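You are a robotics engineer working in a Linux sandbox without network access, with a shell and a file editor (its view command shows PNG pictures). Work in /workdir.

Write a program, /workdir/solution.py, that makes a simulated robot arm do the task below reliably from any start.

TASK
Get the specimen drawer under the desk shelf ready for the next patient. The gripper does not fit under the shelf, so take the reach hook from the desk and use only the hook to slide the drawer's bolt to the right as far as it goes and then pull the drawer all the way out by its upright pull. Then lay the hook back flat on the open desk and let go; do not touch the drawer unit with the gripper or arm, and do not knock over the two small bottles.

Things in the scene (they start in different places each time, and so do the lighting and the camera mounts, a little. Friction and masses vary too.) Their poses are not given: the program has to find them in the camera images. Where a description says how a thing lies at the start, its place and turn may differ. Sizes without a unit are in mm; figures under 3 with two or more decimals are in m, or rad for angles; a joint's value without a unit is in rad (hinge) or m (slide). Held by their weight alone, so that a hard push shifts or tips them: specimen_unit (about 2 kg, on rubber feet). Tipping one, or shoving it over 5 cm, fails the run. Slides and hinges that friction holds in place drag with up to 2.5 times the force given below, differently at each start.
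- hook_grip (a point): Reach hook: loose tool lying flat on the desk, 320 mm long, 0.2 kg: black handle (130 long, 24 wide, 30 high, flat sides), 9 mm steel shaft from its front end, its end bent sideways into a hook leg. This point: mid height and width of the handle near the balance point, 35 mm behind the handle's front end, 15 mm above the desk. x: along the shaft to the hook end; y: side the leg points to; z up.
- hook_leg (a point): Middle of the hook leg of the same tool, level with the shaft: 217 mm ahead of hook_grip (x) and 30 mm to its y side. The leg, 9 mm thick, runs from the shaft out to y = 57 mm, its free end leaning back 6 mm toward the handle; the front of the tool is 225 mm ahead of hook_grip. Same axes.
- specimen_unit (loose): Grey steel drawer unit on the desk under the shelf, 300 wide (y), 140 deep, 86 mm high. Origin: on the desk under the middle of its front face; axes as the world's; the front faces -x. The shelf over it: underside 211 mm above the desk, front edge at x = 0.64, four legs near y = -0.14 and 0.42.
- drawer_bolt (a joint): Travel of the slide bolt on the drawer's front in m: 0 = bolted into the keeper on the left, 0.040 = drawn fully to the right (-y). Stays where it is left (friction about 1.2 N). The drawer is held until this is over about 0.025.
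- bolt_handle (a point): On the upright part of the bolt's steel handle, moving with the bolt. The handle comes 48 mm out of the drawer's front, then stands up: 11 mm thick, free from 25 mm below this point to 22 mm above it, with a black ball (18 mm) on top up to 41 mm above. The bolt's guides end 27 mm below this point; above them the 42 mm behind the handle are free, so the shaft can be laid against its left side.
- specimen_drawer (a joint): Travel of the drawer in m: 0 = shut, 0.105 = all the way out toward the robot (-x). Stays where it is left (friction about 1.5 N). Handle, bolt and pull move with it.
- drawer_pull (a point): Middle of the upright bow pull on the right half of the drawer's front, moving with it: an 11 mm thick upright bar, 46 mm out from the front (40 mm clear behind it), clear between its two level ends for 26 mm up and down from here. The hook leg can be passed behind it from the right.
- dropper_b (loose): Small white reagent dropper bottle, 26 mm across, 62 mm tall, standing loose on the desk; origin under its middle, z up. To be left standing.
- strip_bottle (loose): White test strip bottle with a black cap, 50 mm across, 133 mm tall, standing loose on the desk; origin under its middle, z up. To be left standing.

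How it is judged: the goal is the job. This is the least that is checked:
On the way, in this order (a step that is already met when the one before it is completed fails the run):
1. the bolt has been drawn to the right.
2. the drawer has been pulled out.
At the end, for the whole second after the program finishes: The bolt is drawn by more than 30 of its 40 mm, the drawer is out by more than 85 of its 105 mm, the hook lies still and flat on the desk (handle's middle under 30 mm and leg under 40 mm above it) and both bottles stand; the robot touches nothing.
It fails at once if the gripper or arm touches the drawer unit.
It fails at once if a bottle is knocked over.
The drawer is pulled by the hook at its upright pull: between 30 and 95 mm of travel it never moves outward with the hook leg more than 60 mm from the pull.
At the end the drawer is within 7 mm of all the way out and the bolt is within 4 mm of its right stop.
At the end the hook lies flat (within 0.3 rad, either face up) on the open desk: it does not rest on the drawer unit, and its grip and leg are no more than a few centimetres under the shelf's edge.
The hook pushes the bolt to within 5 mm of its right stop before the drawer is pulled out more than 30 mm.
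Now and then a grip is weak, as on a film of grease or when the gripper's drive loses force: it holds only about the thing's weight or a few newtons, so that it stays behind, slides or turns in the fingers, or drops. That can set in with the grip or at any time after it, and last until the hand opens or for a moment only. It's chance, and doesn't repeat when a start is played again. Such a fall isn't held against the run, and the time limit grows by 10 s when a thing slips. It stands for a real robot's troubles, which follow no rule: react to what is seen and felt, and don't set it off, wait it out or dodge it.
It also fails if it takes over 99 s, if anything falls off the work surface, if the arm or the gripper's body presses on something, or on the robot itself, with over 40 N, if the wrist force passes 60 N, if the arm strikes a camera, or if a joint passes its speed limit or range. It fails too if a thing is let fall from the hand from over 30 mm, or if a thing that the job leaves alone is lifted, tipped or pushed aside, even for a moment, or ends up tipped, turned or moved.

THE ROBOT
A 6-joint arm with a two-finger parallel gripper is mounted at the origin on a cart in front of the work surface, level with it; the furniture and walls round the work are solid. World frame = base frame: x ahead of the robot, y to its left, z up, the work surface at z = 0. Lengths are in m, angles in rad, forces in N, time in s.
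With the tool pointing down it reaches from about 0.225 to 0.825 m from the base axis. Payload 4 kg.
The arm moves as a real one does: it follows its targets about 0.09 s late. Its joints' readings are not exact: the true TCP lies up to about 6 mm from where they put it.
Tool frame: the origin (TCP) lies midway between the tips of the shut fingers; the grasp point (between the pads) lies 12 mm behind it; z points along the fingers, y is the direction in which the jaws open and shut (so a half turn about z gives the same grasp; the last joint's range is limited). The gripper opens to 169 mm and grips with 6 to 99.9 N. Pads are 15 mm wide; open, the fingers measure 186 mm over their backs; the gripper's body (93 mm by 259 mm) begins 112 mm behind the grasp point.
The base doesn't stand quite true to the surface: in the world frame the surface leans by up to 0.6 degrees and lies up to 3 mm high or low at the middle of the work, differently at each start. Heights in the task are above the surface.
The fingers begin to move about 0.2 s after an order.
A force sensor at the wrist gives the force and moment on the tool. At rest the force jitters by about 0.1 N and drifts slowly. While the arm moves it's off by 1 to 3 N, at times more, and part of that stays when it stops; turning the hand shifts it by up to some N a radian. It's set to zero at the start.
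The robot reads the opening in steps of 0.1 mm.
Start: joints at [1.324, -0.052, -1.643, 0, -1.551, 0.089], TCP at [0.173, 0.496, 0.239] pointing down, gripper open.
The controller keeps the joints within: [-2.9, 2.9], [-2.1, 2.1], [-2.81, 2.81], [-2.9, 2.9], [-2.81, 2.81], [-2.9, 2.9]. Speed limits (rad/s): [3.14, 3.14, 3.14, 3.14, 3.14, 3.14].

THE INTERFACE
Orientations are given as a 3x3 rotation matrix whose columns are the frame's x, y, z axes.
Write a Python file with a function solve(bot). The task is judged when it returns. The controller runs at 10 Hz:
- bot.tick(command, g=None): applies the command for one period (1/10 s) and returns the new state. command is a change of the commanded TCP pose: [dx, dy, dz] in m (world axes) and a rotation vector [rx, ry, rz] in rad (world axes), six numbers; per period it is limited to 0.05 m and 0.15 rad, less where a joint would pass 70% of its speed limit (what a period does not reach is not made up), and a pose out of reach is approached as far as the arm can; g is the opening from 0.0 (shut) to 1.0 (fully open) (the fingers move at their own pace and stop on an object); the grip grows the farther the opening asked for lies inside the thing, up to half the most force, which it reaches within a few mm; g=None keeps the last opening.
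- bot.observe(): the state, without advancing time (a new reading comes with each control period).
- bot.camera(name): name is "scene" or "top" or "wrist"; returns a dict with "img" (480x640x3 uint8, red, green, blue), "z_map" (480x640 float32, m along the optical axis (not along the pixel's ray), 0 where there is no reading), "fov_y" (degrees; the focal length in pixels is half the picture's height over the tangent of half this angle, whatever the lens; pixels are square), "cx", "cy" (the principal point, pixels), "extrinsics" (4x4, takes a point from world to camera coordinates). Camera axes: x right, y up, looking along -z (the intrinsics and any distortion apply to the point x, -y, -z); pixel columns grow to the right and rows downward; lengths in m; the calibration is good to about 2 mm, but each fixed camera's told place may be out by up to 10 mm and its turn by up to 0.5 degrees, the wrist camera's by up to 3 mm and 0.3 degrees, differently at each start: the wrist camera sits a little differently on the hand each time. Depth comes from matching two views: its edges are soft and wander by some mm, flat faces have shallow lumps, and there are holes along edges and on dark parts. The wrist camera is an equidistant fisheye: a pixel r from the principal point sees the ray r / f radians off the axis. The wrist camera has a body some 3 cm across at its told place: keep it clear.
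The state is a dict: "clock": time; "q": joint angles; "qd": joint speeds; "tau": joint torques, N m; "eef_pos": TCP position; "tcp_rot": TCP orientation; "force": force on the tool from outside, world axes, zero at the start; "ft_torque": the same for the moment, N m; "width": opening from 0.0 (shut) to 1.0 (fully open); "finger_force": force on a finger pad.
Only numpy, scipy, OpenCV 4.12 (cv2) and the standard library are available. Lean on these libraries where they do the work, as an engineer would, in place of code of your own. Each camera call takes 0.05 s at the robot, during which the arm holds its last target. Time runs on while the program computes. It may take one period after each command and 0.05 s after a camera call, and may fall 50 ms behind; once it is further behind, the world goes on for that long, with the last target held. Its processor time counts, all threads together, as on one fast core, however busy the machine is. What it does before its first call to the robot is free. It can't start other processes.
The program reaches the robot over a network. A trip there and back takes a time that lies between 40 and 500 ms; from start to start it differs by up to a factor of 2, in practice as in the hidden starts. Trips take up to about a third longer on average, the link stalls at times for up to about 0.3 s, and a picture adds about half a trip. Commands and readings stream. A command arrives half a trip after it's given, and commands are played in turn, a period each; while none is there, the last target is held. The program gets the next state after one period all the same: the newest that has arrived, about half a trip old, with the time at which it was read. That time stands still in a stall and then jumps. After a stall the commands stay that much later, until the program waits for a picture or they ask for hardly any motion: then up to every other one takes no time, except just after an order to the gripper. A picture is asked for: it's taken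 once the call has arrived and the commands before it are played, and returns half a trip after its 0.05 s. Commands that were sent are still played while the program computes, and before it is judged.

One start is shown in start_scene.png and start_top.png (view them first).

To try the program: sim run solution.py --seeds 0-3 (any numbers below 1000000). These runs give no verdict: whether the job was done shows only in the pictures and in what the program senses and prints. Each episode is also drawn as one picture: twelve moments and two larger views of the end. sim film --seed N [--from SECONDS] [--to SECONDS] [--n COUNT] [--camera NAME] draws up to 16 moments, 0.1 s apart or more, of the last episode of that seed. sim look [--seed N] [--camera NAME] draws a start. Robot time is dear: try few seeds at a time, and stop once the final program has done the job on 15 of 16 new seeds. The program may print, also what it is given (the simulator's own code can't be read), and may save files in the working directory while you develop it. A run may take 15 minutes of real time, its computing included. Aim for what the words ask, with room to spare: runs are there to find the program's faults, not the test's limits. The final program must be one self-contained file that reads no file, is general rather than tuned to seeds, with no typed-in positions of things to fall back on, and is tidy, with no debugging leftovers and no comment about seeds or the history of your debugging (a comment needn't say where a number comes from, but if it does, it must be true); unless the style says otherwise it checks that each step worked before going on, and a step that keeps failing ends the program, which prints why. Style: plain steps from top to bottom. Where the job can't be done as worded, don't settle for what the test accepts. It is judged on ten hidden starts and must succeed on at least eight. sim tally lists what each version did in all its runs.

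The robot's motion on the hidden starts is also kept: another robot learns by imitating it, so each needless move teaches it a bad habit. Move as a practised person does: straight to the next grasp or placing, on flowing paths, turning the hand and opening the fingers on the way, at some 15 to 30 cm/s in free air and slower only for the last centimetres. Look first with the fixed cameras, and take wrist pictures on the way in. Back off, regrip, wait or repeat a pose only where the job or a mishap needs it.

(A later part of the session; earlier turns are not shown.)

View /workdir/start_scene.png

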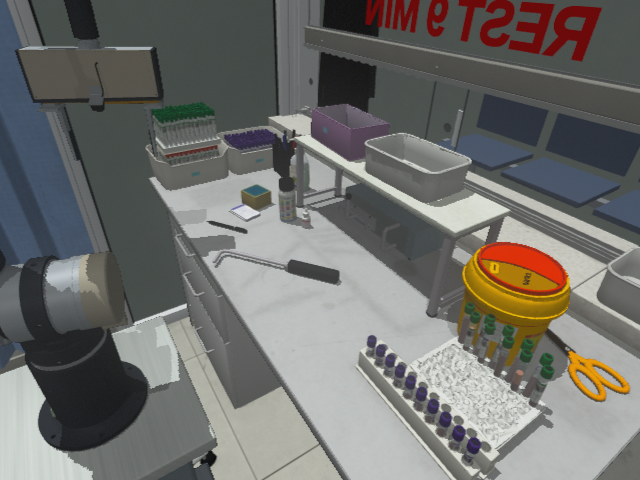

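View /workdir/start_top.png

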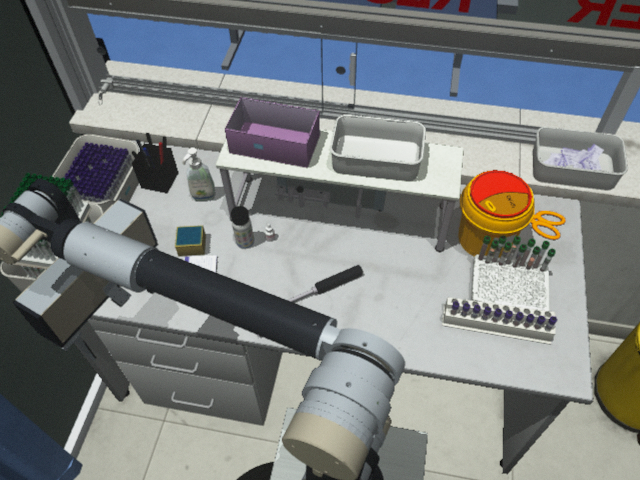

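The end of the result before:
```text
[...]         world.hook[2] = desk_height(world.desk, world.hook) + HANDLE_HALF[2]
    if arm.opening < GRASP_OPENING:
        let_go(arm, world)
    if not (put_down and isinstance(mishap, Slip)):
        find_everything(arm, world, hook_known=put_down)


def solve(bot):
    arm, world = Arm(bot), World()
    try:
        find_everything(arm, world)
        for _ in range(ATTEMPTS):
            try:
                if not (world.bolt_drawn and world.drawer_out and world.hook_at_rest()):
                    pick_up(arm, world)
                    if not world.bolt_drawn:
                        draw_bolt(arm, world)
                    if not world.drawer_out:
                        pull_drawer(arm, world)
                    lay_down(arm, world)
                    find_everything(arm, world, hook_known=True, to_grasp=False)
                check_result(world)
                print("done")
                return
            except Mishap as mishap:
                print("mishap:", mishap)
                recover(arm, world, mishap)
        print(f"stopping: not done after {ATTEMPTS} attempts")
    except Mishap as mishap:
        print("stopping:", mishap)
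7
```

```bash
cd /workdir && cat -n solution.py | sed -n 1,450p
```

```bash
cd /workdir && cat -n solution.py | sed -n 451,900p; awk 'length>120{print NR}' solution.py
```

```text
     1	"""Unbolt and open the specimen drawer with the reach hook, then lay the hook back on the desk.
     2	
     3	A pose is [x, y, z, yaw, pitch, roll]. The hand's frame has its origin at the TCP, x toward the
     4	wrist camera and z up along the fingers, so a hook held squarely has the same axes as the hand.
     5	Lengths are in m.
     6	"""
     7	from collections import deque
     8	from contextlib import suppress
     9	from itertools import product
    10	
    11	import cv2
    12	import numpy as np
    13	from scipy import ndimage
    14	from scipy.optimize import least_squares
    15	from scipy.spatial import cKDTree
    16	from scipy.spatial.transform import Rotation
    17	
    18	# The robot
    19	PERIOD = 0.1
    20	FULL_OPENING = 0.169
    21	GRASP_OPENING = 0.055
    22	TIP_HEIGHT = 0.006          # fingertips above the desk at a grasp
    23	HAND_TO_TCP = Rotation.from_euler("x", np.pi)
    24	FAST, CAREFUL, SLOW, CREEP = 0.25, 0.07, 0.03, 0.005
    25	TURN_RATE = 1.25
    26	FIRM_GRIP = 42.0
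    27	WRIST_SPEED = 0.32
    28	LAST_JOINT_RANGE = 2.83
    29	ARM_OFFSET = 0.047          # of the arm's plane from the base axis
    30	WRIST_HEIGHT = 0.40         # of the wrist joints above the TCP
    31	BUMP_FORCE = 15.0
    32	SENSOR_HEIGHT = 0.24        # of the force sensor above the held hook
    33	
    34	# The hook, in the frame of its grip point
    35	HANDLE_MIDDLE = np.array([-0.030, 0.0, 0.0])
    36	HANDLE_HALF = np.array([0.065, 0.012, 0.015])
    37	ROD_RADIUS = 0.0045
    38	ROD = np.array([[0.035, 0, 0], [0.209, 0, 0], [0.2205, 0.011, 0], [0.2145, 0.0525, 0]])
    39	BALANCE = -0.024
    40	HOOK_FRONT, LEG_X, LEG_END = 0.225, 0.217, 0.057
    41	
    42	# The drawer and the shelf
    43	BOLT_TRAVEL, DRAWER_TRAVEL = 0.040, 0.105
    44	BOLT_HEIGHT, PULL_HEIGHT = 0.069, 0.046
    45	PULL_OUT = 0.046
    46	BOLT_AT_STOP = 0.120        # from the pull to the bolt's handle when it is fully drawn
    47	BAR_RADIUS = 0.0055
    48	LEG_ON_PULL = 0.016         # from the pull to the hook's front when the leg bears on it
    49	FLEX = 0.001                # how far the hook's front gives when it pushes sideways
    50	MOST_FRICTION, STOP_RISE = 3.75, 0.8
    51	STOP_WINDOW = 0.008         # how much sooner than expected a stop may come
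    52	STAND_OFF = -0.034          # the hook's front before it goes in, measured from the pull
    53	SHELF_EDGE, SHELF_UNDERSIDE = 0.64, 0.211
    54	SHELF_MARGIN, CLUTTER_MARGIN = 0.010, 0.025
    55	MOST_CROWDING = 0.017       # how much of the margin to the clutter may be given up
    56	
    57	ATTEMPTS = 5
    58	
    59	
    60	class Mishap(Exception):
    61	    """A step did not work out; it can be tried again from a fresh look and a fresh grip."""
    62	
    63	
    64	class Slip(Mishap):
    65	    """The grip gave way in free air; a fresh grip is all that is needed."""
    66	
    67	
    68	# ---------------------------------------------------------------- geometry
    69	
    70	def rotation(pose):
    71	    return Rotation.from_euler("ZYX", np.asarray(pose)[..., 3:6])
    72	
    73	
    74	def to_world(poses, points):
    75	    """Points given in a pose's frame, in the world; several poses give one set each."""
    76	    poses = np.asarray(poses)
    77	    return np.asarray(points) @ np.swapaxes(rotation(poses).as_matrix(), -1, -2) + (
    78	        poses[..., None, :3] if poses.ndim > 1 else poses[:3])
    79	
    80	
    81	def to_local(pose, points):
    82	    return (np.asarray(points) - pose[:3]) @ rotation(pose).as_matrix()
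    83	
    84	
    85	def compose(a, b):
    86	    return np.r_[to_world(a, b[:3]), (rotation(a) * rotation(b)).as_euler("ZYX")]
    87	
    88	
    89	def inverse(pose):
    90	    return np.r_[to_local(pose, np.zeros(3)), rotation(pose).inv().as_euler("ZYX")]
    91	
    92	
    93	def shifted(pose, offset):
    94	    return pose + np.r_[offset, 0, 0, 0]
    95	
    96	
    97	def box_distance(points, middle, half):
    98	    q = np.abs(points - middle) - half
    99	    return np.linalg.norm(np.maximum(q, 0), axis=-1) + np.minimum(q.max(-1), 0)
   100	
   101	
   102	def hook_distance(points):
   103	    """Signed distance to the hook's surface of points in the hook's frame."""
   104	    rounding = 0.005
   105	    d = box_distance(points, HANDLE_MIDDLE, HANDLE_HALF - rounding) - rounding
   106	    ferrule = np.maximum(np.hypot(points[:, 1], points[:, 2]) - 0.008, np.abs(points[:, 0] - 0.040) - 0.006)
   107	    for a, b in zip(ROD, ROD[1:]):
   108	        t = np.clip((points - a) @ (b - a) / np.sum((b - a) ** 2), 0, 1)
   109	        d = np.minimum(d, np.linalg.norm(points - a - t[:, None] * (b - a), axis=1) - ROD_RADIUS)
   110	    return np.minimum(d, ferrule)
   111	
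   112	
   113	SHAFT_POINTS = np.linspace([0.05, 0, 0], [0.22, 0, 0], 12)
   114	LEG_POINTS = np.linspace([0.222, 0.014, 0], [0.215, LEG_END, 0], 4)
   115	HOOK_POINTS = np.vstack([SHAFT_POINTS, LEG_POINTS,
   116	                         list(product(np.linspace(-0.095, 0.035, 6), (-0.012, 0.012), [-0.012]))])
   117	BODY_POINTS = np.vstack([
   118	    list(product((-0.047, 0.047), (-0.13, 0.13), np.linspace(0.124, 0.245, 14))),
   119	    list(product((-0.047, 0.047), np.linspace(-0.11, 0.11, 12), [0.124])),
   120	    list(product([0], (-0.13, 0.13), [0.124])),
   121	    list(product([0.097], (-0.005, 0.03), (0.206, 0.24)))])
   122	
   123	
   124	def finger_points(opening):
   125	    return np.array([[0, side * (opening / 2 + 0.006 + 0.06 * z), z]
   126	                     for side in (-1, 1) for z in np.linspace(0, 0.1, 7)])
   127	
   128	
   129	def thin_out(points, count):
   130	    return points[::len(points) // count + 1]
   131	
   132	
   133	# ---------------------------------------------------------------- motion
   134	
   135	def wrist_place(hands):
   136	    return to_world(hands.reshape(-1, 6), [[0, 0, WRIST_HEIGHT]]).reshape(hands.shape[:-1] + (3,))
   137	
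   138	
   139	def last_joint(hands):
   140	    """The last joint's angle, exact for a hand that points down: the first joint's less the hand's yaw."""
   141	    x, y, _ = np.moveaxis(wrist_place(hands), -1, 0)
   142	    return np.arctan2(y, x) + ARM_OFFSET / np.hypot(x, y) - hands[..., 3]
   143	
   144	
   145	def durations(hands, speeds):
   146	    """The time for each leg between poses. A tilted hand works the last joint harder as it turns."""
   147	    steps, tilt = np.diff(hands, axis=-2), np.linalg.norm(hands[..., 4:], axis=-1)
   148	    last_joint_rate = 1.1 * TURN_RATE / (1 + 0.6 * np.maximum(tilt[..., 1:], tilt[..., :-1]))
   149	    return np.max([np.linalg.norm(steps[..., :3], axis=-1) / speeds,
   150	                   np.linalg.norm(steps[..., 3:], axis=-1) / TURN_RATE,
   151	                   np.linalg.norm(np.diff(wrist_place(hands), axis=-2), axis=-1) / WRIST_SPEED,
   152	                   np.abs(np.diff(last_joint(hands))) / last_joint_rate], axis=0) + 1e-6
   153	
   154	
   155	def trajectory(poses, speeds):
   156	    """A pose for each control period along a polyline, with the ends eased and the corners rounded,
   157	    and the number of the leg that each is on."""
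   158	    times = np.r_[0, np.cumsum(durations(poses, speeds))]
   159	    ticks = np.arange(-1, np.ceil(times[-1] / PERIOD) + 3) * PERIOD
   160	    window = np.hanning(27)
   161	    around = ticks[:, None] + np.linspace(-0.26, 0.26, len(window))
   162	    samples = np.stack([np.interp(around, times, column) @ window / window.sum() for column in poses.T], 1)
   163	    samples[-1] = poses[-1]
   164	    return samples, np.searchsorted(times[1:-1], ticks)
   165	
   166	
   167	class Arm:
   168	    """Keeps the commanded hand pose and opening, and the newest state and picture."""
   169	
   170	    def __init__(self, bot):
   171	        self.bot = bot
   172	        self.state = bot.observe()
   173	        self.pose = self.measured_pose()
   174	        self.opening = self.width()
   175	        self.view = None
   176	
   177	    def measured_pose(self):
   178	        turn = Rotation.from_matrix(self.state["tcp_rot"]) * HAND_TO_TCP
   179	        return np.r_[self.state["eef_pos"], turn.as_euler("ZYX")]
   180	
   181	    def width(self):
   182	        return self.state["width"] * FULL_OPENING
   183	
   184	    def holds_something(self):
   185	        return HANDLE_HALF[1] < self.width() < 0.04
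   186	
   187	    def tick(self, pose=None, opening=None):
   188	        pose = self.pose if pose is None else pose
   189	        command = np.r_[pose[:3] - self.pose[:3], (rotation(pose) * rotation(self.pose).inv()).as_rotvec()]
   190	        order = None
   191	        if opening is not None and abs(opening - self.opening) > 1e-5:
   192	            self.opening, order = opening, float(np.clip(opening / FULL_OPENING, 0, 1))
   193	        self.state = self.bot.tick(command, order)
   194	        self.pose = np.array(pose)
   195	
   196	    def move(self, legs, holding=False, until=None):
   197	        """Flow through legs of (pose, speed), backing off from a bump. A third item in a leg is an
   198	        opening, ordered as that leg begins. Returns whether `until` cut the motion short."""
   199	        samples, on_leg = trajectory(np.array([self.pose] + [leg[0] for leg in legs]), np.array([leg[1] for leg in legs]))
   200	        forces = deque([self.state["force"]], maxlen=8)
   201	        for i, pose in enumerate(samples):
   202	            self.tick(pose, *legs[on_leg[i]][2:])
   203	            if holding and not self.holds_something():
   204	                raise Mishap("the hook is out of the fingers")
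   205	            if until is not None and until():
   206	                return True
   207	            forces.append(self.state["force"])
   208	            if np.linalg.norm(forces[-1] - forces[0]) > BUMP_FORCE:
   209	                for earlier in samples[max(i - 8, 0):i][::-1]:
   210	                    self.tick(earlier)
   211	                raise Mishap("bumped into something")
   212	        return False
   213	
   214	    def wait_for(self, condition, seconds):
   215	        for _ in range(round(seconds / PERIOD)):
   216	            if condition():
   217	                return True
   218	            self.tick()
   219	        return condition()
   220	
   221	    def picture(self, name):
   222	        """Take a picture, and note any commanded motion that the arm did not make."""
   223	        shot = self.bot.camera(name)
   224	        self.state = self.bot.observe()
   225	        self.view = View(shot, name == "wrist", self.measured_pose())
   226	        error = self.view.hand - self.pose
   227	        if np.linalg.norm(error[:3]) > 0.004 or np.linalg.norm(error[3:]) > 0.015:
   228	            self.pose = self.view.hand
   229	        return self.view
   230	
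   231	
   232	# ---------------------------------------------------------------- perception
   233	
   234	class View:
   235	    """A picture as world points; `sharp` marks the pixels that are not smeared across a depth edge."""
   236	
   237	    def __init__(self, shot, from_wrist, hand):
   238	        depth = shot["z_map"]
   239	        rows, columns = depth.shape
   240	        focal = rows / 2 / np.tan(np.radians(shot["fov_y"]) / 2)
   241	        x, y = np.meshgrid(np.float32((np.arange(columns) - shot["cx"]) / focal),
   242	                           np.float32((np.arange(rows) - shot["cy"]) / focal))
   243	        self.from_wrist, self.hand = from_wrist, hand
   244	        if from_wrist:      # an equidistant fisheye
   245	            r = np.hypot(x, y) + 1e-6
   246	            stretch = np.tan(r) / r
   247	            x, y = x * stretch, y * stretch
   248	        camera = np.linalg.inv(shot["extrinsics"]).astype(np.float32)
   249	        self.eye = camera[:3, 3]
   250	        self.rays = cv2.transform(cv2.merge([x, -y, -np.ones_like(x)]), camera[:3, :3])
   251	        self.seen = depth > 0
   252	        self.points = self.eye + self.rays * depth[..., None]
   253	        kernel = np.ones((3, 3), np.uint8)
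   254	        spread = cv2.dilate(depth, kernel) - cv2.erode(np.where(self.seen, depth, np.float32(9)), kernel)
   255	        self.sharp = self.seen & (spread < 0.022 * depth)
   256	        self.grey = cv2.cvtColor(shot["img"], cv2.COLOR_RGB2GRAY)
   257	
   258	
   259	def desk_height(desk, points):
   260	    points = np.asarray(points)
   261	    return desk[0] * points[..., 0] + desk[1] * points[..., 1] + desk[2]
   262	
   263	
   264	def above_desk(desk, points):
   265	    return points[..., 2] - desk_height(desk, points)
   266	
   267	
   268	def in_workspace(points):
   269	    x, y = points[..., 0], points[..., 1]
   270	    return (x > 0.22) & (x < 0.86) & (y > -0.33) & (y < 0.52)
   271	
   272	
   273	def find_desk(view):
   274	    """The desk top as z = a x + b y + c."""
   275	    points = view.points[::4, ::4][view.sharp[::4, ::4]]
   276	    points = points[in_workspace(points) & (np.abs(points[:, 2]) < 0.035)].astype(float)
   277	    if len(points) < 200:
   278	        raise Mishap("cannot see the desk")
   279	    desk = np.array([0, 0, np.median(points[:, 2])])
   280	    for band in (0.012, 0.008, 0.005, 0.004):
   281	        flat = points[np.abs(above_desk(desk, points)) < band]
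   282	        desk = np.linalg.lstsq(np.c_[flat[:, :2], np.ones(len(flat))], flat[:, 2], rcond=None)[0]
   283	    return desk
   284	
   285	
   286	def fit_hook(points, guess):
   287	    """Slide the hook's model along its axis to the best match, then refine its pose; None if nothing is there."""
   288	    local = to_local(guess, points)
   289	    local = thin_out(local[(np.abs(local[:, 1] - 0.015) < 0.05) & (np.abs(local[:, 2]) < 0.03)
   290	                           & (np.abs(local[:, 0] - 0.06) < 0.25)], 900)
   291	    if len(local) < 40:
   292	        return None
   293	    slides = np.arange(-0.06, 0.1, 0.005)
   294	    match = [np.maximum(0, 0.005 - np.abs(hook_distance(local - [s, 0, 0]))).sum() for s in slides]
   295	    pose = np.array([slides[np.argmax(match)], 0, 0, 0, 0, 0])
   296	    for band, scale in ((0.015, 0.003), (0.005, 0.001)):
   297	        near = to_local(pose, local)
   298	        near = near[np.abs(hook_distance(near)) < band]
   299	        if len(near) < 30:
   300	            return None
   301	        change = least_squares(lambda c: hook_distance(to_local(np.r_[c, 0], near)), np.zeros(5), loss="cauchy",
   302	                               f_scale=scale, x_scale=[0.004] * 3 + [0.03] * 2, ftol=1e-3, max_nfev=12).x
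   303	        pose = compose(pose, np.r_[change, 0])
   304	    return compose(guess, pose)
   305	
   306	
   307	def find_handles(view, desk):
   308	    """Middle, long axis and half length of each raised black block that could be the hook's handle."""
   309	    height = above_desk(desk, view.points)
   310	    inside = view.seen & in_workspace(view.points)
   311	    dark = view.grey < 0.6 * np.median(view.grey[inside & (np.abs(height) < 0.005)])
   312	    mask = dark & (~view.seen | (inside & (height > 0.012) & (height < 0.05)))
   313	    _, labels, stats, _ = cv2.connectedComponentsWithStats(
   314	        cv2.morphologyEx(mask.astype(np.uint8), cv2.MORPH_OPEN, np.ones((3, 3), np.uint8)))
   315	    for label in np.flatnonzero(stats[1:, cv2.CC_STAT_AREA] > 80) + 1:
   316	        left, top, wide, high, _ = stats[label]
   317	        window = np.s_[top:top + high, left:left + wide]
   318	        blob = labels[window] == label
   319	        rays = view.rays[window][blob]
   320	        in_holes = view.eye + rays * ((above_desk(desk, view.eye) - 0.024) / np.maximum(-rays[:, 2:], 0.01))
   321	        flat = np.where(view.seen[window][blob][:, None], view.points[window][blob], in_holes)[:, :2]
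   322	        variances, axes = np.linalg.eigh(np.cov(flat.T))
   323	        if 0.014 ** 2 < variances[1] < 0.06 ** 2 and variances[0] < 0.016 ** 2:
   324	            yield flat.mean(0), axes[:, 1], np.ptp(np.percentile(flat @ axes[:, 1], (2, 98))) / 2
   325	
   326	
   327	def find_lying_hook(view, desk, expected=None):
   328	    """The hook on the desk: a black block with a raised rod running out of one end."""
   329	    height = above_desk(desk, view.points)
   330	    points = view.points[view.sharp & in_workspace(view.points) & (height > 0.009) & (height < 0.06)]
   331	    tree = cKDTree(points, balanced_tree=False, compact_nodes=False)
   332	
   333	    def cover(poses, model, reach):
   334	        gaps = tree.query(to_world(poses, model), distance_upper_bound=reach)[0]
   335	        return np.maximum(0, 1 - gaps / reach).mean(-1)
   336	
   337	    def rod_score(poses):
   338	        on, left, right = (cover(poses, SHAFT_POINTS + [0, y, 0.003], 0.015) for y in (0, 0.03, -0.03))
   339	        return on - (left + right) / 2
   340	
   341	    guesses = [] if expected is None else [expected]
   342	    turn, pitch = np.array(list(product(np.linspace(-0.2, 0.2, 11), (0, -0.08)))).T
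   343	    for middle, axis, half_length in find_handles(view, desk):
   344	        for way in (axis, -axis):
   345	            yaw = np.arctan2(way[1], way[0]) + turn
   346	            grip = middle + (half_length - ROD[0, 0]) * np.c_[np.cos(yaw), np.sin(yaw)]
   347	            poses = np.c_[grip, desk_height(desk, grip) + HANDLE_HALF[2] - 0.09 * pitch, yaw, pitch, 0 * yaw]
   348	            guesses.append(poses[np.argmax(rod_score(poses))])
   349	    handle_top = np.linspace([-0.04, 0, HANDLE_HALF[2]], [0.03, 0, HANDLE_HALF[2]], 8)
   350	    for guess in sorted(guesses, key=rod_score, reverse=True)[:4]:
   351	        hook = fit_hook(points, guess)
   352	        if (hook is not None and hook[0] < SHELF_EDGE + 0.05
   353	                and rod_score(hook) > 0.4 and cover(hook, handle_top, 0.008) > 0.3
   354	                and (not view.from_wrist or cover(hook, LEG_POINTS + [0, 0, 0.003], 0.012) > 0.3)):
   355	            return hook
   356	    raise Mishap("cannot see the hook lying flat with its leg to the left")
   357	
   358	
   359	def find_hook_in_hand(view, desk, hand):
   360	    """The hook's pose in the hand's frame, from the rod that runs out between the fingers."""
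   361	    points = view.points[view.sharp & (above_desk(desk, view.points) > 0.009)]
   362	    local = to_local(hand, points)
   363	    x, y, z = local.T
   364	    local = local[(x > 0.014) & (x < 0.24) & (np.abs(y) < 0.025 + 0.8 * x) & (z < 0.04 + 0.5 * x) & (z < 0.1)]
   365	    ahead = thin_out(local[local[:, 0] > 0.07], 400)
   366	    if len(ahead) < 40:
   367	        raise Mishap("the hook is not in the hand")
   368	    a, b = ahead[np.random.default_rng(0).integers(len(ahead), size=(2, 400))]
   369	    apart = b[:, 0] - a[:, 0] > 0.03
   370	    a, slope = a[apart], (b - a)[apart] / (b - a)[apart, :1]
   371	    start = a - slope * a[:, :1]
   372	    off_line = np.linalg.norm(start[:, None] + slope[:, None] * ahead[:, :1] - ahead, axis=2)
   373	    support = np.maximum(0, 0.006 - off_line).sum(1) * (np.abs(start[:, 1]) < 0.03) * (np.abs(start[:, 2] - 0.01) < 0.035)
   374	    if not support.any():
   375	        raise Mishap("the hook is not in the hand")
   376	    start, slope = start[np.argmax(support)], slope[np.argmax(support)]
   377	    start = start - [0, 0, 0.004] - BALANCE * slope
   378	    hook = fit_hook(local, np.r_[start, np.arctan(slope[1]), -np.arctan(slope[2]), 0])
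   379	    if hook is None:
   380	        raise Mishap("the hook is not in the hand")
   381	    return hook
   382	
   383	
   384	def find_drawer_front(view, desk):
   385	    """A frame on the drawer's front (x into the drawer), and a slice of the points at bar height in it."""
   386	    height = above_desk(desk, view.points)
   387	    points = view.points[view.seen & in_workspace(view.points) & (view.points[..., 0] > SHELF_EDGE - 0.08)
   388	                         & (height > 0.050) & (height < 0.068)].astype(float)
   389	    if len(points) < 100:
   390	        raise Mishap("cannot see the drawer")
   391	    counts, edges = np.histogram(points[:, 0], np.arange(0.55, 0.87, 0.004))
   392	    line = np.array([0, edges[np.argmax(ndimage.uniform_filter1d(counts, 3))] + 0.002])
   393	    for band in (0.012, 0.007, 0.004):
   394	        face = points[np.abs(np.polyval(line, points[:, 1]) - points[:, 0]) < band]
   395	        line = np.polyfit(face[:, 1], face[:, 0], 1)
   396	    y = np.median(face[:, 1])
   397	    front = np.array([np.polyval(line, y), y, 0, -np.arctan(line[0]), 0, 0])
   398	    return front, to_local(front, points)
   399	
   400	
   401	def find_bars(view, desk):
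   402	    """The pull's pose (x into the drawer) and how far to its left the bolt's handle stands."""
   403	    front, local = find_drawer_front(view, desk)
   404	    proud = local[(local[:, 0] < -0.040) & (local[:, 0] > -0.062) & (np.abs(local[:, 1]) < 0.2)]
   405	    proud = proud[np.argsort(proud[:, 1])]
   406	    groups = [g for g in np.split(proud, np.flatnonzero(np.diff(proud[:, 1]) > 0.008) + 1)
   407	              if len(g) >= 15 and np.ptp(g[:, 1]) < 0.03]
   408	    eye = to_local(front, view.eye)
   409	    bars = []
   410	    for group in groups:
   411	        distance = np.linalg.norm((group - eye)[:, :2], axis=1)
   412	        nearest = group[distance <= np.median(distance)].mean(0)
   413	        sight = (nearest - eye)[:2]
   414	        bars.append(nearest[:2] + 0.8 * BAR_RADIUS * sight / np.linalg.norm(sight))
   415	    for pull, bolt in zip(bars, bars[1:]):
   416	        if 0.09 < bolt[1] - pull[1] < 0.18:
   417	            place = to_world(front, [-PULL_OUT, pull[1], 0])
   418	            return np.r_[place[:2], desk_height(desk, place), front[3:]], bolt[1] - pull[1]
   419	    raise Mishap("cannot make out the bolt and the pull")
   420	
   421	
   422	def find_clutter(view, desk, hook):
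   423	    """Points on everything but the hook that stands on the desk; z is the height above it."""
   424	    x, y, height = view.points[..., 0], view.points[..., 1], above_desk(desk, view.points)
   425	    by_shelf = (x > SHELF_EDGE - 0.02) & (np.abs(y - 0.14) < 0.31)
   426	    standing = (view.sharp & in_workspace(view.points)
   427	                & (height > (0.006 if view.from_wrist else 0.014)) & (height < np.where(by_shelf, 0.18, 0.21)))
   428	    _, labels, stats, _ = cv2.connectedComponentsWithStats(standing.astype(np.uint8))
   429	    points = thin_out(view.points[standing & (stats[labels, cv2.CC_STAT_AREA] > (40 if view.from_wrist else 8))], 25000)
   430	    off_the_hand = box_distance(to_local(view.hand, points), [0, 0, 0.1], [0.05, 0.13, 0.1]) > 0.025
   431	    points = points[off_the_hand & (hook_distance(to_local(hook, points)) > 0.02)]
   432	    return np.c_[points[:, :2], above_desk(desk, points)]
   433	
   434	
   435	class World:
   436	    """What is known of the desk, the hook and the drawer."""
   437	
   438	    CELL, CORNER, SHAPE = 0.007, np.array([0.22, -0.33, 0.0]), (92, 122, 32)
   439	
   440	    def __init__(self):
   441	        self.desk = self.desk_edge = self.clutter = self.distances = None
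   442	        self.hook = None            # where it lies, or was last known to be
   443	        self.in_hand = None         # its pose in the hand's frame while it is held
   444	        self.drawer_front = None    # rough, for aiming the wrist camera
   445	        self.pull = self.pull_shut = None
   446	        self.bolt = None            # its handle's distance to the left of the pull
   447	        self.bolt_drawn = self.drawer_out = False
   448	
   449	    def drawer_travel(self):
   450	        return -to_local(self.pull_shut, self.pull[:3])[0]
```

```text
   451	
   452	    def hook_at_rest(self):
   453	        """Whether the hook lies flat, clear of the shelf and the drawer."""
   454	        points = to_world(self.hook, HOOK_POINTS)
   455	        return (abs(self.hook[4]) < 0.06 and above_desk(self.desk, self.hook) < 0.022
   456	                and points[:, 0].max() < min(SHELF_EDGE, self.pull[0] - BAR_RADIUS))
   457	
   458	    def follow_leg(self, hand):
   459	        """If the hook's leg is behind the pull, the drawer has come out with it."""
   460	        x, y, _ = to_local(self.pull, to_world(compose(hand, self.in_hand), [HOOK_FRONT, 0, 0]))
   461	        if -LEG_END < y < 0 and x < LEG_ON_PULL:
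   462	            self.pull = compose(self.pull, np.array([x - LEG_ON_PULL, 0, 0, 0, 0, 0]))
   463	
   464	    def add_clutter(self, points):
   465	        """Map the distance to the clutter, taking all the space under a seen point as filled."""
   466	        self.clutter = np.vstack([self.clutter, points])
   467	        cells = np.round((self.clutter - self.CORNER) / self.CELL).astype(int)
   468	        cells = cells[np.all((cells >= 0) & (cells < self.SHAPE), axis=1)]
   469	        filled = np.zeros(self.SHAPE, bool)
   470	        filled[tuple(cells.T)] = True
   471	        filled = np.logical_or.accumulate(filled[..., ::-1], axis=2)[..., ::-1]
   472	        self.distances = ndimage.distance_transform_edt(~filled, sampling=self.CELL)
   473	
   474	    def clutter_gap(self, points):
   475	        """The least distance from each set of points to the clutter and to the drawer's fittings."""
   476	        level = np.concatenate([points[..., :2], above_desk(self.desk, points)[..., None]], -1)
   477	        cells = np.clip(np.round((level - self.CORNER) / self.CELL).astype(int), 0, np.array(self.SHAPE) - 1)
   478	        gap = self.distances[cells[..., 0], cells[..., 1], cells[..., 2]] + np.maximum(0, level[..., 2] - 0.22)
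   479	        drawer = box_distance(to_local(self.pull, points), [0.07, 0.1, 0.05], [0.077, 0.107, 0.06])
   480	        return np.minimum(gap, drawer).min(-1)
   481	
   482	    def crowding(self, hands, opening, in_hand=None):
   483	        """For each hand pose, by how much the hand and what it holds come too close to things."""
   484	        points = np.vstack([BODY_POINTS, finger_points(opening)]
   485	                           + ([] if in_hand is None else [to_world(in_hand, HOOK_POINTS)]))
   486	        return (2 * np.maximum(0, SHELF_MARGIN - shelf_gap(hands))
   487	                + np.maximum(0, CLUTTER_MARGIN - self.clutter_gap(to_world(hands, points))))
   488	
   489	    def hand_for(self, hook):
   490	        return compose(hook, inverse(self.in_hand))
   491	
   492	    def at_drawer(self, x, y, z, yaw=0.0):
   493	        """The hand pose that puts the front of the shaft at a place measured from the pull's foot."""
   494	        tip = compose(self.pull, np.array([x, y, z, yaw, 0, 0]))
   495	        return self.hand_for(compose(tip, np.array([-HOOK_FRONT, 0, 0, 0, 0, 0])))
   496	
   497	
   498	def shelf_gap(hands):
   499	    points = to_world(hands, BODY_POINTS)
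   500	    return box_distance(points, [SHELF_EDGE + 0.2, 0, SHELF_UNDERSIDE + 0.055], [0.2, 1, 0.055]).min(-1)
   501	
   502	
   503	# ---------------------------------------------------------------- planning
   504	
   505	def route(world, start, goal, opening):
   506	    """Legs from start to goal: straight if there is room, else the best way by one via pose."""
   507	    def crowding(vias):
   508	        paths = np.concatenate([np.linspace(start, vias, 11, axis=1), np.linspace(vias, goal, 11, axis=1)], 1)
   509	        close = world.crowding(paths.reshape(-1, 6), opening, world.in_hand).reshape(len(vias), -1)
   510	        return close, paths
   511	
   512	    middle = (start + goal) / 2
   513	    close, _ = crowding(middle[None])
   514	    if close.max() <= max(close[0, 0], close[0, -1]) and close[0, 3:-3].max() == 0:
   515	        return [(goal, FAST)]
   516	    vias = np.array([np.r_[middle[0] + dx, middle[1] + dy, max(middle[2], goal[2]),
   517	                           start[3:] + share * (goal[3:] - start[3:])]
   518	                     for dx, dy, share in product((0, -0.03, -0.06, -0.1), np.linspace(-0.15, 0.15, 7), (0.15, 0.5, 0.85))])
   519	    vias = vias[vias[:, 0] >= min(0.34, middle[0])]
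   520	    close, paths = crowding(vias)
   521	    length = np.linalg.norm(np.diff(paths[..., :3], axis=1), axis=2).sum(1)
   522	    cost = durations(paths, FAST).sum(1) + 3 * length + 150 * close.max(1) + 150 * close.mean(1)
   523	    return [(vias[np.argmin(cost)], FAST), (goal, FAST)]
   524	
   525	
   526	def plan_look(world, start, opening, then=None):
   527	    """A hand pose on the way from `start` to `then` in which the wrist camera sees the hook and the drawer."""
   528	    camera = np.array([0.079, 0.0125, 0.223, 0, 0.233, 0])
   529	    targets = np.vstack([to_world(world.hook, [[-0.02, 0, 0.015], [HOOK_FRONT, 0, 0], [LEG_X, LEG_END, 0]]),
   530	                         to_world(world.drawer_front, list(product((-0.05, 0), (-0.11, 0.11), [0.065])))])
   531	    tilt, yaw = np.array(list(product((0.15, 0.3, 0.45, 0.6), np.linspace(-1.8, 1.8, 13)))).T
   532	    turns = Rotation.from_euler("zy", np.c_[yaw, -tilt])
   533	    places = np.array(list(product((0.36, 0.40, 0.44, 0.48), np.linspace(-0.16, 0.28, 12), (0.14, 0.19, 0.24))))
   534	    hands = np.concatenate(np.broadcast_arrays(places[:, None], turns.as_euler("ZYX")), -1).reshape(-1, 6)
   535	    local = ((targets - places[:, None])[:, None] @ turns.as_matrix()).reshape(len(hands), -1, 3)
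   536	    up, left, back = np.moveaxis(to_local(camera, local), -1, 0)
   537	    radial = np.hypot(up, left)
   538	    up, left = np.array([up, left]) * np.arctan2(radial, -back) / radial
   539	    lowest = np.where(np.abs(left) < 0.2, -0.25, -0.03) if opening > 0.15 else -0.06
   540	    hidden = (np.maximum(0, np.abs(left) - 0.76) + np.maximum(0, up - 0.57) + np.maximum(0, lowest - up)).sum(1)
   541	    hidden += 10 * np.maximum(0, 0.22 - np.linalg.norm(wrist_place(hands)[:, :2], axis=1))     # elbow folded too far
   542	    order = np.argsort(hidden, kind="stable")[:max(300, np.sum(hidden == 0))]
   543	    hands, hidden = hands[order], hidden[order]
   544	    paths = np.stack(np.broadcast_arrays(start, hands, hands if then is None else then), 1)
   545	    cost = durations(paths, FAST).sum(1) + 25 * hidden + 3 * np.linalg.norm(hands[:, :3] - world.hook[:3], axis=1)
   546	    cost += 5 * (np.linalg.norm(hands[:, :3] - start[:3], axis=1) < 0.045)      # a second look is from a new place
   547	    best = hands[np.argsort(cost)[:100]]
   548	    return best[np.argmax(shelf_gap(best) > 0.03)]
   549	
   550	
   551	def square_grasp(world, hook):
   552	    """The hand at the balance point, as square to the handle as the last joint allows."""
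   553	    grasp = compose(hook, np.array([BALANCE, 0, TIP_HEIGHT - HANDLE_HALF[2], 0, 0, 0]))
   554	    grasp[2] = max(grasp[2], desk_height(world.desk, grasp) + TIP_HEIGHT)
   555	    joint = last_joint(grasp)
   556	    grasp[3] += joint - np.clip(joint, -LAST_JOINT_RANGE, LAST_JOINT_RANGE)
   557	    return grasp
   558	
   559	
   560	def raised(hand):
   561	    return compose(hand, np.array([0, 0, 0.042, 0, 0, 0]))
   562	
   563	
   564	def toward_robot(hook):
   565	    """The level direction square to the hook that leads away from the shelf."""
   566	    return np.sign(np.sin(hook[3])) * np.array([-np.sin(hook[3]), np.cos(hook[3]), 0])
   567	
   568	
   569	def plan_grasp(world):
   570	    """The pose and opening for gripping the hook, or None if there is no room for the hand.
   571	
   572	    Near the shelf the hand stands off to the robot's side with its jaws wider, and the far pad
   573	    draws the handle to the middle as they close.
   574	    """
   575	    square = square_grasp(world, world.hook)
   576	    in_hand = compose(inverse(square), world.hook)
   577	    for offset in np.arange(0, 0.065, 0.004):
   578	        grasp = shifted(square, offset * toward_robot(world.hook))
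   579	        grasp[2] += desk_height(world.desk, grasp) - desk_height(world.desk, square)
   580	        opening = max(GRASP_OPENING, 2 * (offset + HANDLE_HALF[1] + 0.008))
   581	        if shelf_gap(grasp) >= SHELF_MARGIN:
   582	            close = world.crowding(np.array([grasp, raised(grasp)]), opening, in_hand if offset else None)
   583	            return (grasp, opening) if close.max() <= (MOST_CROWDING / 2 if offset else MOST_CROWDING) else None
   584	    return None
   585	
   586	
   587	def plan_rake(world):
   588	    """Start, end and opening of a stroke in which the fingertips, leaning in behind the handle at
   589	    its balance point, draw the hook out to where it can be gripped; and the hook's pose after it."""
   590	    square, outward = square_grasp(world, world.hook), toward_robot(world.hook)
   591	    in_hand = compose(inverse(square), world.hook)
   592	    strokes = []
   593	    for slant in (0, -0.2, 0.2):
   594	        ends = square + np.outer(np.arange(0.03, 0.2, 0.005), np.r_[Rotation.from_euler("z", slant).apply(outward), 0, 0, 0])
   595	        end = ends[np.argmax(shelf_gap(ends) > SHELF_MARGIN + 0.002)]
   596	        close = world.crowding(np.linspace(square, end, 4)[2:], GRASP_OPENING, in_hand)
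   597	        strokes.append((close.sum() + 0.01 * abs(slant), end))
   598	    end = min(strokes, key=lambda stroke: stroke[0])[1]
   599	    stroke = np.r_[(end - square)[:2], desk_height(world.desk, end) - desk_height(world.desk, square)]
   600	    options = []
   601	    for turn, lean in product(np.arange(-4, 5) * 0.2, (0.35, 0.5, 0.65)):
   602	        yaw, opening = np.arctan2(-outward[1], -outward[0]) + turn, 0.002 if turn else 0.03
   603	        tip = square[:3] + 0.018 * np.tan(lean) * np.array([np.cos(yaw), np.sin(yaw), 0]) + [0, 0, 0.008 * np.sin(lean)]
   604	        touching = np.r_[tip - outward * (HANDLE_HALF[1] + 0.008), yaw, -lean, 0]
   605	        start, finish = shifted(touching, -0.011 * outward), shifted(touching, stroke + [0, 0, 0.002])
   606	        close = world.crowding(np.vstack([raised(start), np.linspace(start, finish, 4), raised(finish)]), opening).max()
   607	        options.append((100 * close + abs(turn) + 0.3 * bool(turn) + lean, close, start, finish, opening))
   608	    _, close, start, finish, opening = min(options, key=lambda option: option[0])
   609	    if close > MOST_CROWDING:
   610	        raise Mishap("there is no room for the hand at the hook")
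   611	    return start, finish, opening, shifted(world.hook, stroke)
   612	
   613	
   614	def way_out(world, hand):
   615	    """Legs that take the hook's front clear of the bolt and the pull, if it is among them."""
   616	    hook = compose(hand, world.in_hand)
   617	    tip, leg_end = to_local(world.pull, to_world(hook, [[HOOK_FRONT, 0, 0], [LEG_X, LEG_END, 0]]))
   618	    front = max(tip[0], leg_end[0])
   619	    if front < -0.02 or not -0.15 < tip[1] < 0.25:
   620	        return []
   621	    legs, ease, aside = [], 0.0, 0.0
   622	    for bar in (0.0, world.bolt):
   623	        if tip[1] < bar < leg_end[1] + 0.012 and leg_end[0] > 0:
   624	            ease, aside = np.clip(0.028 - front, 0, 0.012), bar - 0.016 - leg_end[1]
   625	            legs = [([ease, 0, 0], CAREFUL), ([ease, aside, 0], 2 * CAREFUL)]
   626	        elif bar < tip[1] < bar + 0.02:
   627	            aside = 0.01
   628	            legs = [([0, aside, 0], CAREFUL)]
   629	    legs.append(([-0.032 - front, aside, 0], 2 * CAREFUL))
   630	    return [(shifted(hand, rotation(world.pull).apply(offset)), speed) for offset, speed in legs]
   631	
   632	
   633	def slant_for_bolt(world, beside, depth):
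   634	    """The least slant of the hook that keeps its handle and the fingers clear of the bottles."""
   635	    near_part = np.vstack([to_world(world.in_hand, HOOK_POINTS[HOOK_POINTS[:, 0] < 0.13]), finger_points(2 * HANDLE_HALF[1])])
   636	    yaws = (0.0, 0.1, 0.2)
   637	    gaps = [world.clutter_gap(to_world(np.array([world.at_drawer(x, beside, BOLT_HEIGHT, yaw)
   638	                                                 for x in np.linspace(STAND_OFF, depth, 4)]), near_part)).min()
   639	            for yaw in yaws]
   640	    return yaws[np.argmax(np.minimum(gaps, 0.8 * CLUTTER_MARGIN))]
   641	
   642	
   643	def plan_rest(world, hand):
   644	    """The nearest pose in which the hook lies clear of everything on the open desk."""
   645	    now = compose(hand, world.in_hand)
   646	    poses = np.array([[now[0] + dx, now[1] + dy, 0, now[3] + turn, 0, 0] for dx, dy, turn in
   647	                      product(np.arange(-0.06, 0.07, 0.015), np.arange(-0.09, 0.1, 0.03), np.arange(-0.9, 1, 0.15))])
   648	    poses[:, 2] = desk_height(world.desk, poses) + HANDLE_HALF[2]
   649	    x = to_world(poses, HOOK_POINTS)[..., 0]
   650	    outside = (np.maximum(0, world.desk_edge + 0.005 - x.min(1))
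   651	               + np.maximum(0, x.max(1) - min(SHELF_EDGE, world.pull[0]) + 0.02))
   652	    close = world.crowding(poses, GRASP_OPENING, np.zeros(6))
   653	    effort = np.linalg.norm(poses[:, :2] - now[:2], axis=1) + 0.1 * np.abs(poses[:, 3] - now[3])
   654	    return poses[np.argmin(effort + 20 * (outside + close))]
   655	
   656	
   657	# ---------------------------------------------------------------- steps
   658	
   659	def survey(arm, world):
   660	    """From the scene camera: the desk, the clutter and roughly where the hook and the drawer are."""
   661	    view = arm.picture("scene")
   662	    desk = find_desk(view)
   663	    hook = find_lying_hook(view, desk)
   664	    if world.clutter is None:
   665	        world.desk, world.clutter = desk, find_clutter(view, desk, hook)
   666	        world.drawer_front = find_drawer_front(view, desk)[0]
   667	        top = view.points[view.sharp & (np.abs(above_desk(desk, view.points)) < 0.004)]
   668	        world.desk_edge = np.percentile(top[in_workspace(top) & (np.abs(top[:, 1] - 0.1) < 0.2) & (top[:, 0] > 0.25), 0], 0.5)
   669	    world.hook = hook
   670	
   671	
   672	def look(arm, world, to_grasp):
   673	    """From the wrist camera, in the arm's own coordinates: the desk, the hook, the pull and the bolt."""
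   674	    goal = plan_look(world, arm.pose, arm.opening, shifted(world.hook, [0, 0, 0.04]) if to_grasp else None)
   675	    legs = [(goal, FAST)]
   676	    if arm.pose[2] < 0.1:
   677	        clear = raised(arm.pose)
   678	        legs = [(clear, FAST / 2)] + route(world, clear, goal, GRASP_OPENING)[:-1] + legs
   679	    arm.move(legs)
   680	    view = arm.picture("wrist")
   681	    arm.pose = view.hand
   682	    desk = find_desk(view)
   683	    hook = find_lying_hook(view, desk, world.hook)
   684	    world.pull, world.bolt = find_bars(view, desk)
   685	    world.drawer_front = compose(world.pull, np.array([PULL_OUT, 0.075, 0, 0, 0, 0]))
   686	    if world.pull_shut is None:
   687	        world.pull_shut = world.pull
   688	        offset = np.r_[np.clip((hook - world.hook)[:2], -0.02, 0.02), 0]
   689	        world.desk_edge += offset[0]
   690	        world.clutter += offset
   691	        world.add_clutter(find_clutter(view, desk, hook))
   692	    world.desk, world.hook = desk, hook
   693	    world.bolt_drawn |= world.bolt <= BOLT_AT_STOP
   694	    world.drawer_out |= world.drawer_travel() >= DRAWER_TRAVEL
   695	
   696	
   697	def reach_over(arm, world, pose, opening):
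   698	    """Legs that bring the fingers, at an opening, to just over a pose on the desk."""
   699	    legs, start = [], arm.pose
   700	    if above_desk(world.desk, start) < 0.03:
   701	        start = raised(start)
   702	        legs = [(start, 2 * CAREFUL)]
   703	    return legs + [(via, speed, opening) for via, speed in route(world, start, raised(pose), opening)]
   704	
   705	
   706	def rake_out(arm, world):
   707	    """Draw the hook away from the shelf with the fingertips, and see from above how it lies then."""
   708	    start, finish, opening, world.hook = plan_rake(world)
   709	    arm.move(reach_over(arm, world, start, opening) + [(start, CAREFUL), (finish, 1.5 * CAREFUL)])
   710	    grasp = square_grasp(world, world.hook)
   711	    arm.move(reach_over(arm, world, grasp, GRASP_OPENING))
   712	    world.hook = compose(grasp, find_hook_in_hand(arm.picture("wrist"), world.desk, grasp))
   713	
   714	
   715	def firm_grip(arm):
   716	    return arm.state["finger_force"] > FIRM_GRIP and abs(arm.width() - 2 * HANDLE_HALF[1]) < 0.002
   717	
   718	
   719	def pick_up(arm, world):
   720	    """Grip the handle squarely at its balance point."""
   721	    plan = plan_grasp(world)
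   722	    if plan is None:
   723	        rake_out(arm, world)
   724	        plan = plan_grasp(world)
   725	    if plan is None:
   726	        raise Mishap("there is no room for the hand at the hook")
   727	    grasp, opening = plan
   728	    astride = np.all(np.abs(compose(inverse(arm.pose), grasp)[:4]) < [0.08, 0.01, 0.025, 0.3]) and opening <= arm.opening
   729	    arm.move(([] if astride else reach_over(arm, world, grasp, opening)) + [(grasp, CAREFUL)])
   730	    in_hand = compose(inverse(square_grasp(world, world.hook)), world.hook)
   731	    world.hook = compose(grasp, in_hand)
   732	    for _ in range(2):
   733	        arm.tick(opening=0.0)
   734	        arm.wait_for(lambda: arm.state["finger_force"] > 5 and arm.width() < 0.028 or arm.width() < 0.01, 2.5)
   735	        if arm.wait_for(lambda: firm_grip(arm), 0.4):
   736	            world.in_hand = in_hand
   737	            return
   738	        print("the grip is not firm; opening the hand")
   739	        let_go(arm, world)
   740	    raise Mishap("cannot get a firm grip on the handle")
   741	
   742	
   743	def measure_grip(arm, world):
   744	    """Measure how the hook sits in the hand; return how far its front has moved since last known."""
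   745	    view = arm.picture("wrist")
   746	    if not arm.holds_something():
   747	        raise Mishap("the hook is out of the fingers")
   748	    before, world.in_hand = world.in_hand, find_hook_in_hand(view, world.desk, view.hand)
   749	    return np.linalg.norm(to_world(world.in_hand, [HOOK_FRONT, 0, 0]) - to_world(before, [HOOK_FRONT, 0, 0]))
   750	
   751	
   752	def carry_to(arm, world, goal):
   753	    """Carry the hook to a pose in front of the drawer and check that it is still held as it was."""
   754	    legs, start = [], arm.pose
   755	    if above_desk(world.desk, start) < 0.025:
   756	        start = shifted(start, [0, 0, 0.018])
   757	        legs = [(start, 1.5 * CAREFUL)]
   758	    legs += way_out(world, start)
   759	    legs += route(world, legs[-1][0] if legs else start, goal, arm.width())
   760	    cut_short = arm.move(legs, holding=True, until=lambda: arm.state["finger_force"] < FIRM_GRIP / 2)
   761	    if measure_grip(arm, world) > 0.012:
   762	        raise Slip("the hook has slipped in the fingers")
   763	    if cut_short or not firm_grip(arm):
   764	        raise Slip("the grip has gone weak")
   765	
   766	
   767	def drive_to_stop(arm, approach, end, speed, load):
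   768	    """After the approach, drive a slide straight to its stop, which is expected with the hand at `end`.
   769	
   770	    `load` gives the force against the slide. The stop is felt as a lasting rise above its friction.
   771	    """
   772	    along = (end - approach[-1][0])[:3]
   773	    length = np.linalg.norm(along)
   774	    along /= length
   775	    width, friction, excess = arm.width(), [], {}
   776	
   777	    def past_end():
   778	        return (arm.state["eef_pos"] - end[:3]) @ along
   779	
   780	    def stopped():
   781	        if arm.width() > width + 0.0008 or arm.state["finger_force"] < FIRM_GRIP / 2:
   782	            raise Mishap("the grip gave way under the load")
   783	        on_line = np.linalg.norm(np.cross(arm.state["eef_pos"] - end[:3], along)) < 0.005
   784	        limit = MOST_FRICTION + 2 * STOP_RISE
   785	        if past_end() > -STOP_WINDOW:
   786	            limit = (np.median(friction) if len(friction) > 1 else MOST_FRICTION) + STOP_RISE
   787	        elif on_line and past_end() > -0.025 and load() > 0.6:
   788	            friction.append(load())
   789	        excess[arm.state["clock"]] = load() - limit
   790	        return len(excess) > 1 and min(list(excess.values())[-2:]) > 0
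   791	
   792	    legs = approach + [(shifted(end, -along * min(0.005, length / 2)), speed), (shifted(end, along * 0.012), CREEP)]
   793	    if not arm.move(legs, holding=True, until=stopped):
   794	        raise Mishap("felt no stop")
   795	    if past_end() < -STOP_WINDOW:
   796	        raise Mishap("blocked short of the stop")
   797	
   798	
   799	def draw_bolt(arm, world):
   800	    """Lay the shaft against the left of the bolt's handle and push it to its right stop."""
   801	    beside, depth = world.bolt + 0.024, PULL_OUT - 0.016
   802	    yaw = slant_for_bolt(world, beside, depth)
   803	    carry_to(arm, world, world.at_drawer(STAND_OFF, beside, BOLT_HEIGHT, yaw))
   804	    beside, at_stop = np.array([beside, BOLT_AT_STOP + BAR_RADIUS + ROD_RADIUS - FLEX]) + depth * np.tan(yaw)
   805	    unloaded = arm.state["ft_torque"]
   806	    drive_to_stop(arm, [(world.at_drawer(depth, beside, BOLT_HEIGHT, yaw), 1.5 * CAREFUL)],
   807	                  world.at_drawer(depth, at_stop, BOLT_HEIGHT, yaw), 0.05,
   808	                  lambda: (arm.state["ft_torque"] - unloaded)[2] / (HOOK_FRONT - BALANCE - depth))
   809	    world.bolt, world.bolt_drawn = BOLT_AT_STOP, True
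   810	
   811	
   812	def pull_drawer(arm, world):
   813	    """Pass the leg behind the pull from the right and draw the drawer out to its stop."""
   814	    beside, hooked, behind = -LEG_END - 0.020, -0.022, PULL_OUT - 0.013
   815	    carry_to(arm, world, world.at_drawer(STAND_OFF, beside, PULL_HEIGHT))
   816	    at_stop = LEG_ON_PULL - (DRAWER_TRAVEL - world.drawer_travel())
   817	    unloaded = arm.state["ft_torque"]
   818	    drive_to_stop(arm, [(world.at_drawer(behind, beside, PULL_HEIGHT), 1.5 * CAREFUL),
   819	                        (world.at_drawer(behind, hooked, PULL_HEIGHT), CAREFUL)],
   820	                  world.at_drawer(at_stop, hooked, PULL_HEIGHT), CAREFUL,
   821	                  lambda: (unloaded - arm.state["ft_torque"])[1] / SENSOR_HEIGHT)
   822	    world.follow_leg(arm.pose)
   823	    world.drawer_out = True
   824	
   825	
   826	def lay_down(arm, world):
   827	    """Take the hook clear of the drawer, lower it onto the open desk and let go."""
   828	    legs = way_out(world, arm.pose)
   829	    start = legs[-1][0] if legs else arm.pose
   830	    world.hook = plan_rest(world, start)
   831	    x, y, z, yaw, pitch, _ = world.in_hand
   832	    down = compose(world.hook, inverse(np.array([x, y, z + x * np.tan(pitch), yaw, 0, 0])))
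   833	    down[2] = max(down[2] + 0.0012, desk_height(world.desk, down) + 0.004)
   834	    over = shifted(down, [0, 0, 0.014])
   835	    legs += route(world, start, over, arm.width())
   836	    arm.move(legs + [(shifted(down, [0, 0, 0.006]), SLOW), (down, SLOW / 2)], holding=True)
   837	    let_go(arm, world)
   838	
   839	
   840	def let_go(arm, world):
   841	    world.in_hand = None
   842	    arm.tick(opening=GRASP_OPENING)
   843	    arm.wait_for(lambda: arm.width() > 0.035, 2.0)
   844	
   845	
   846	def check_result(world):
   847	    """Go by the last look: a step that turns out not to be done is marked so and raised."""
   848	    drawn, out = BOLT_TRAVEL + BOLT_AT_STOP - world.bolt, world.drawer_travel()
   849	    print(f"seen: bolt drawn {1000 * drawn:.0f} mm, drawer out {1000 * out:.0f} mm")
   850	    world.bolt_drawn, world.drawer_out = drawn > BOLT_TRAVEL - 0.006, out > DRAWER_TRAVEL - 0.007
   851	    if not (world.bolt_drawn and world.drawer_out and world.hook_at_rest()):
   852	        raise Mishap("the last look shows that the job is not done")
   853	
   854	
   855	def find_everything(arm, world, hook_known=False, to_grasp=True):
   856	    """Look with the scene camera, unless the hook's place is known, and then with the wrist camera."""
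   857	    for tries_left in (2, 1, 0):
   858	        try:
   859	            if not hook_known:
   860	                try:
   861	                    survey(arm, world)
   862	                except Mishap:      # the hand may hide it; the last known place will do for aiming
   863	                    if world.hook is None:
   864	                        raise
   865	            return look(arm, world, to_grasp)
   866	        except Mishap:
   867	            hook_known = False
   868	            if not tries_left:
   869	                raise
   870	
   871	
   872	def recover(arm, world, mishap):
   873	    """Put the hook down if it is still held, open the hand, and look again unless it only slipped."""
   874	    put_down = False
   875	    for _ in range(2):
   876	        if world.in_hand is not None and arm.holds_something():
   877	            if not isinstance(mishap, Slip):
   878	                with suppress(Mishap):      # the last measurement has to do if the picture shows nothing
   879	                    measure_grip(arm, world)
   880	                if world.bolt_drawn and not world.drawer_out:
   881	                    world.follow_leg(arm.pose)
   882	            world.add_clutter(find_clutter(arm.view, world.desk, compose(arm.view.hand, world.in_hand)))
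   883	            try:
   884	                lay_down(arm, world)
   885	                put_down = True
   886	            except Mishap as another:
   887	                print("while putting the hook down:", another)
   888	                mishap = another
   889	    if world.in_hand is not None:
   890	        world.hook = compose(arm.pose, world.in_hand)
   891	        world.hook[2] = desk_height(world.desk, world.hook) + HANDLE_HALF[2]
   892	    if arm.opening < GRASP_OPENING:
   893	        let_go(arm, world)
   894	    if not (put_down and isinstance(mishap, Slip)):
   895	        find_everything(arm, world, hook_known=put_down)
   896	
   897	
   898	def solve(bot):
   899	    arm, world = Arm(bot), World()
   900	    try:
199
373
518
594
635
668
728
```

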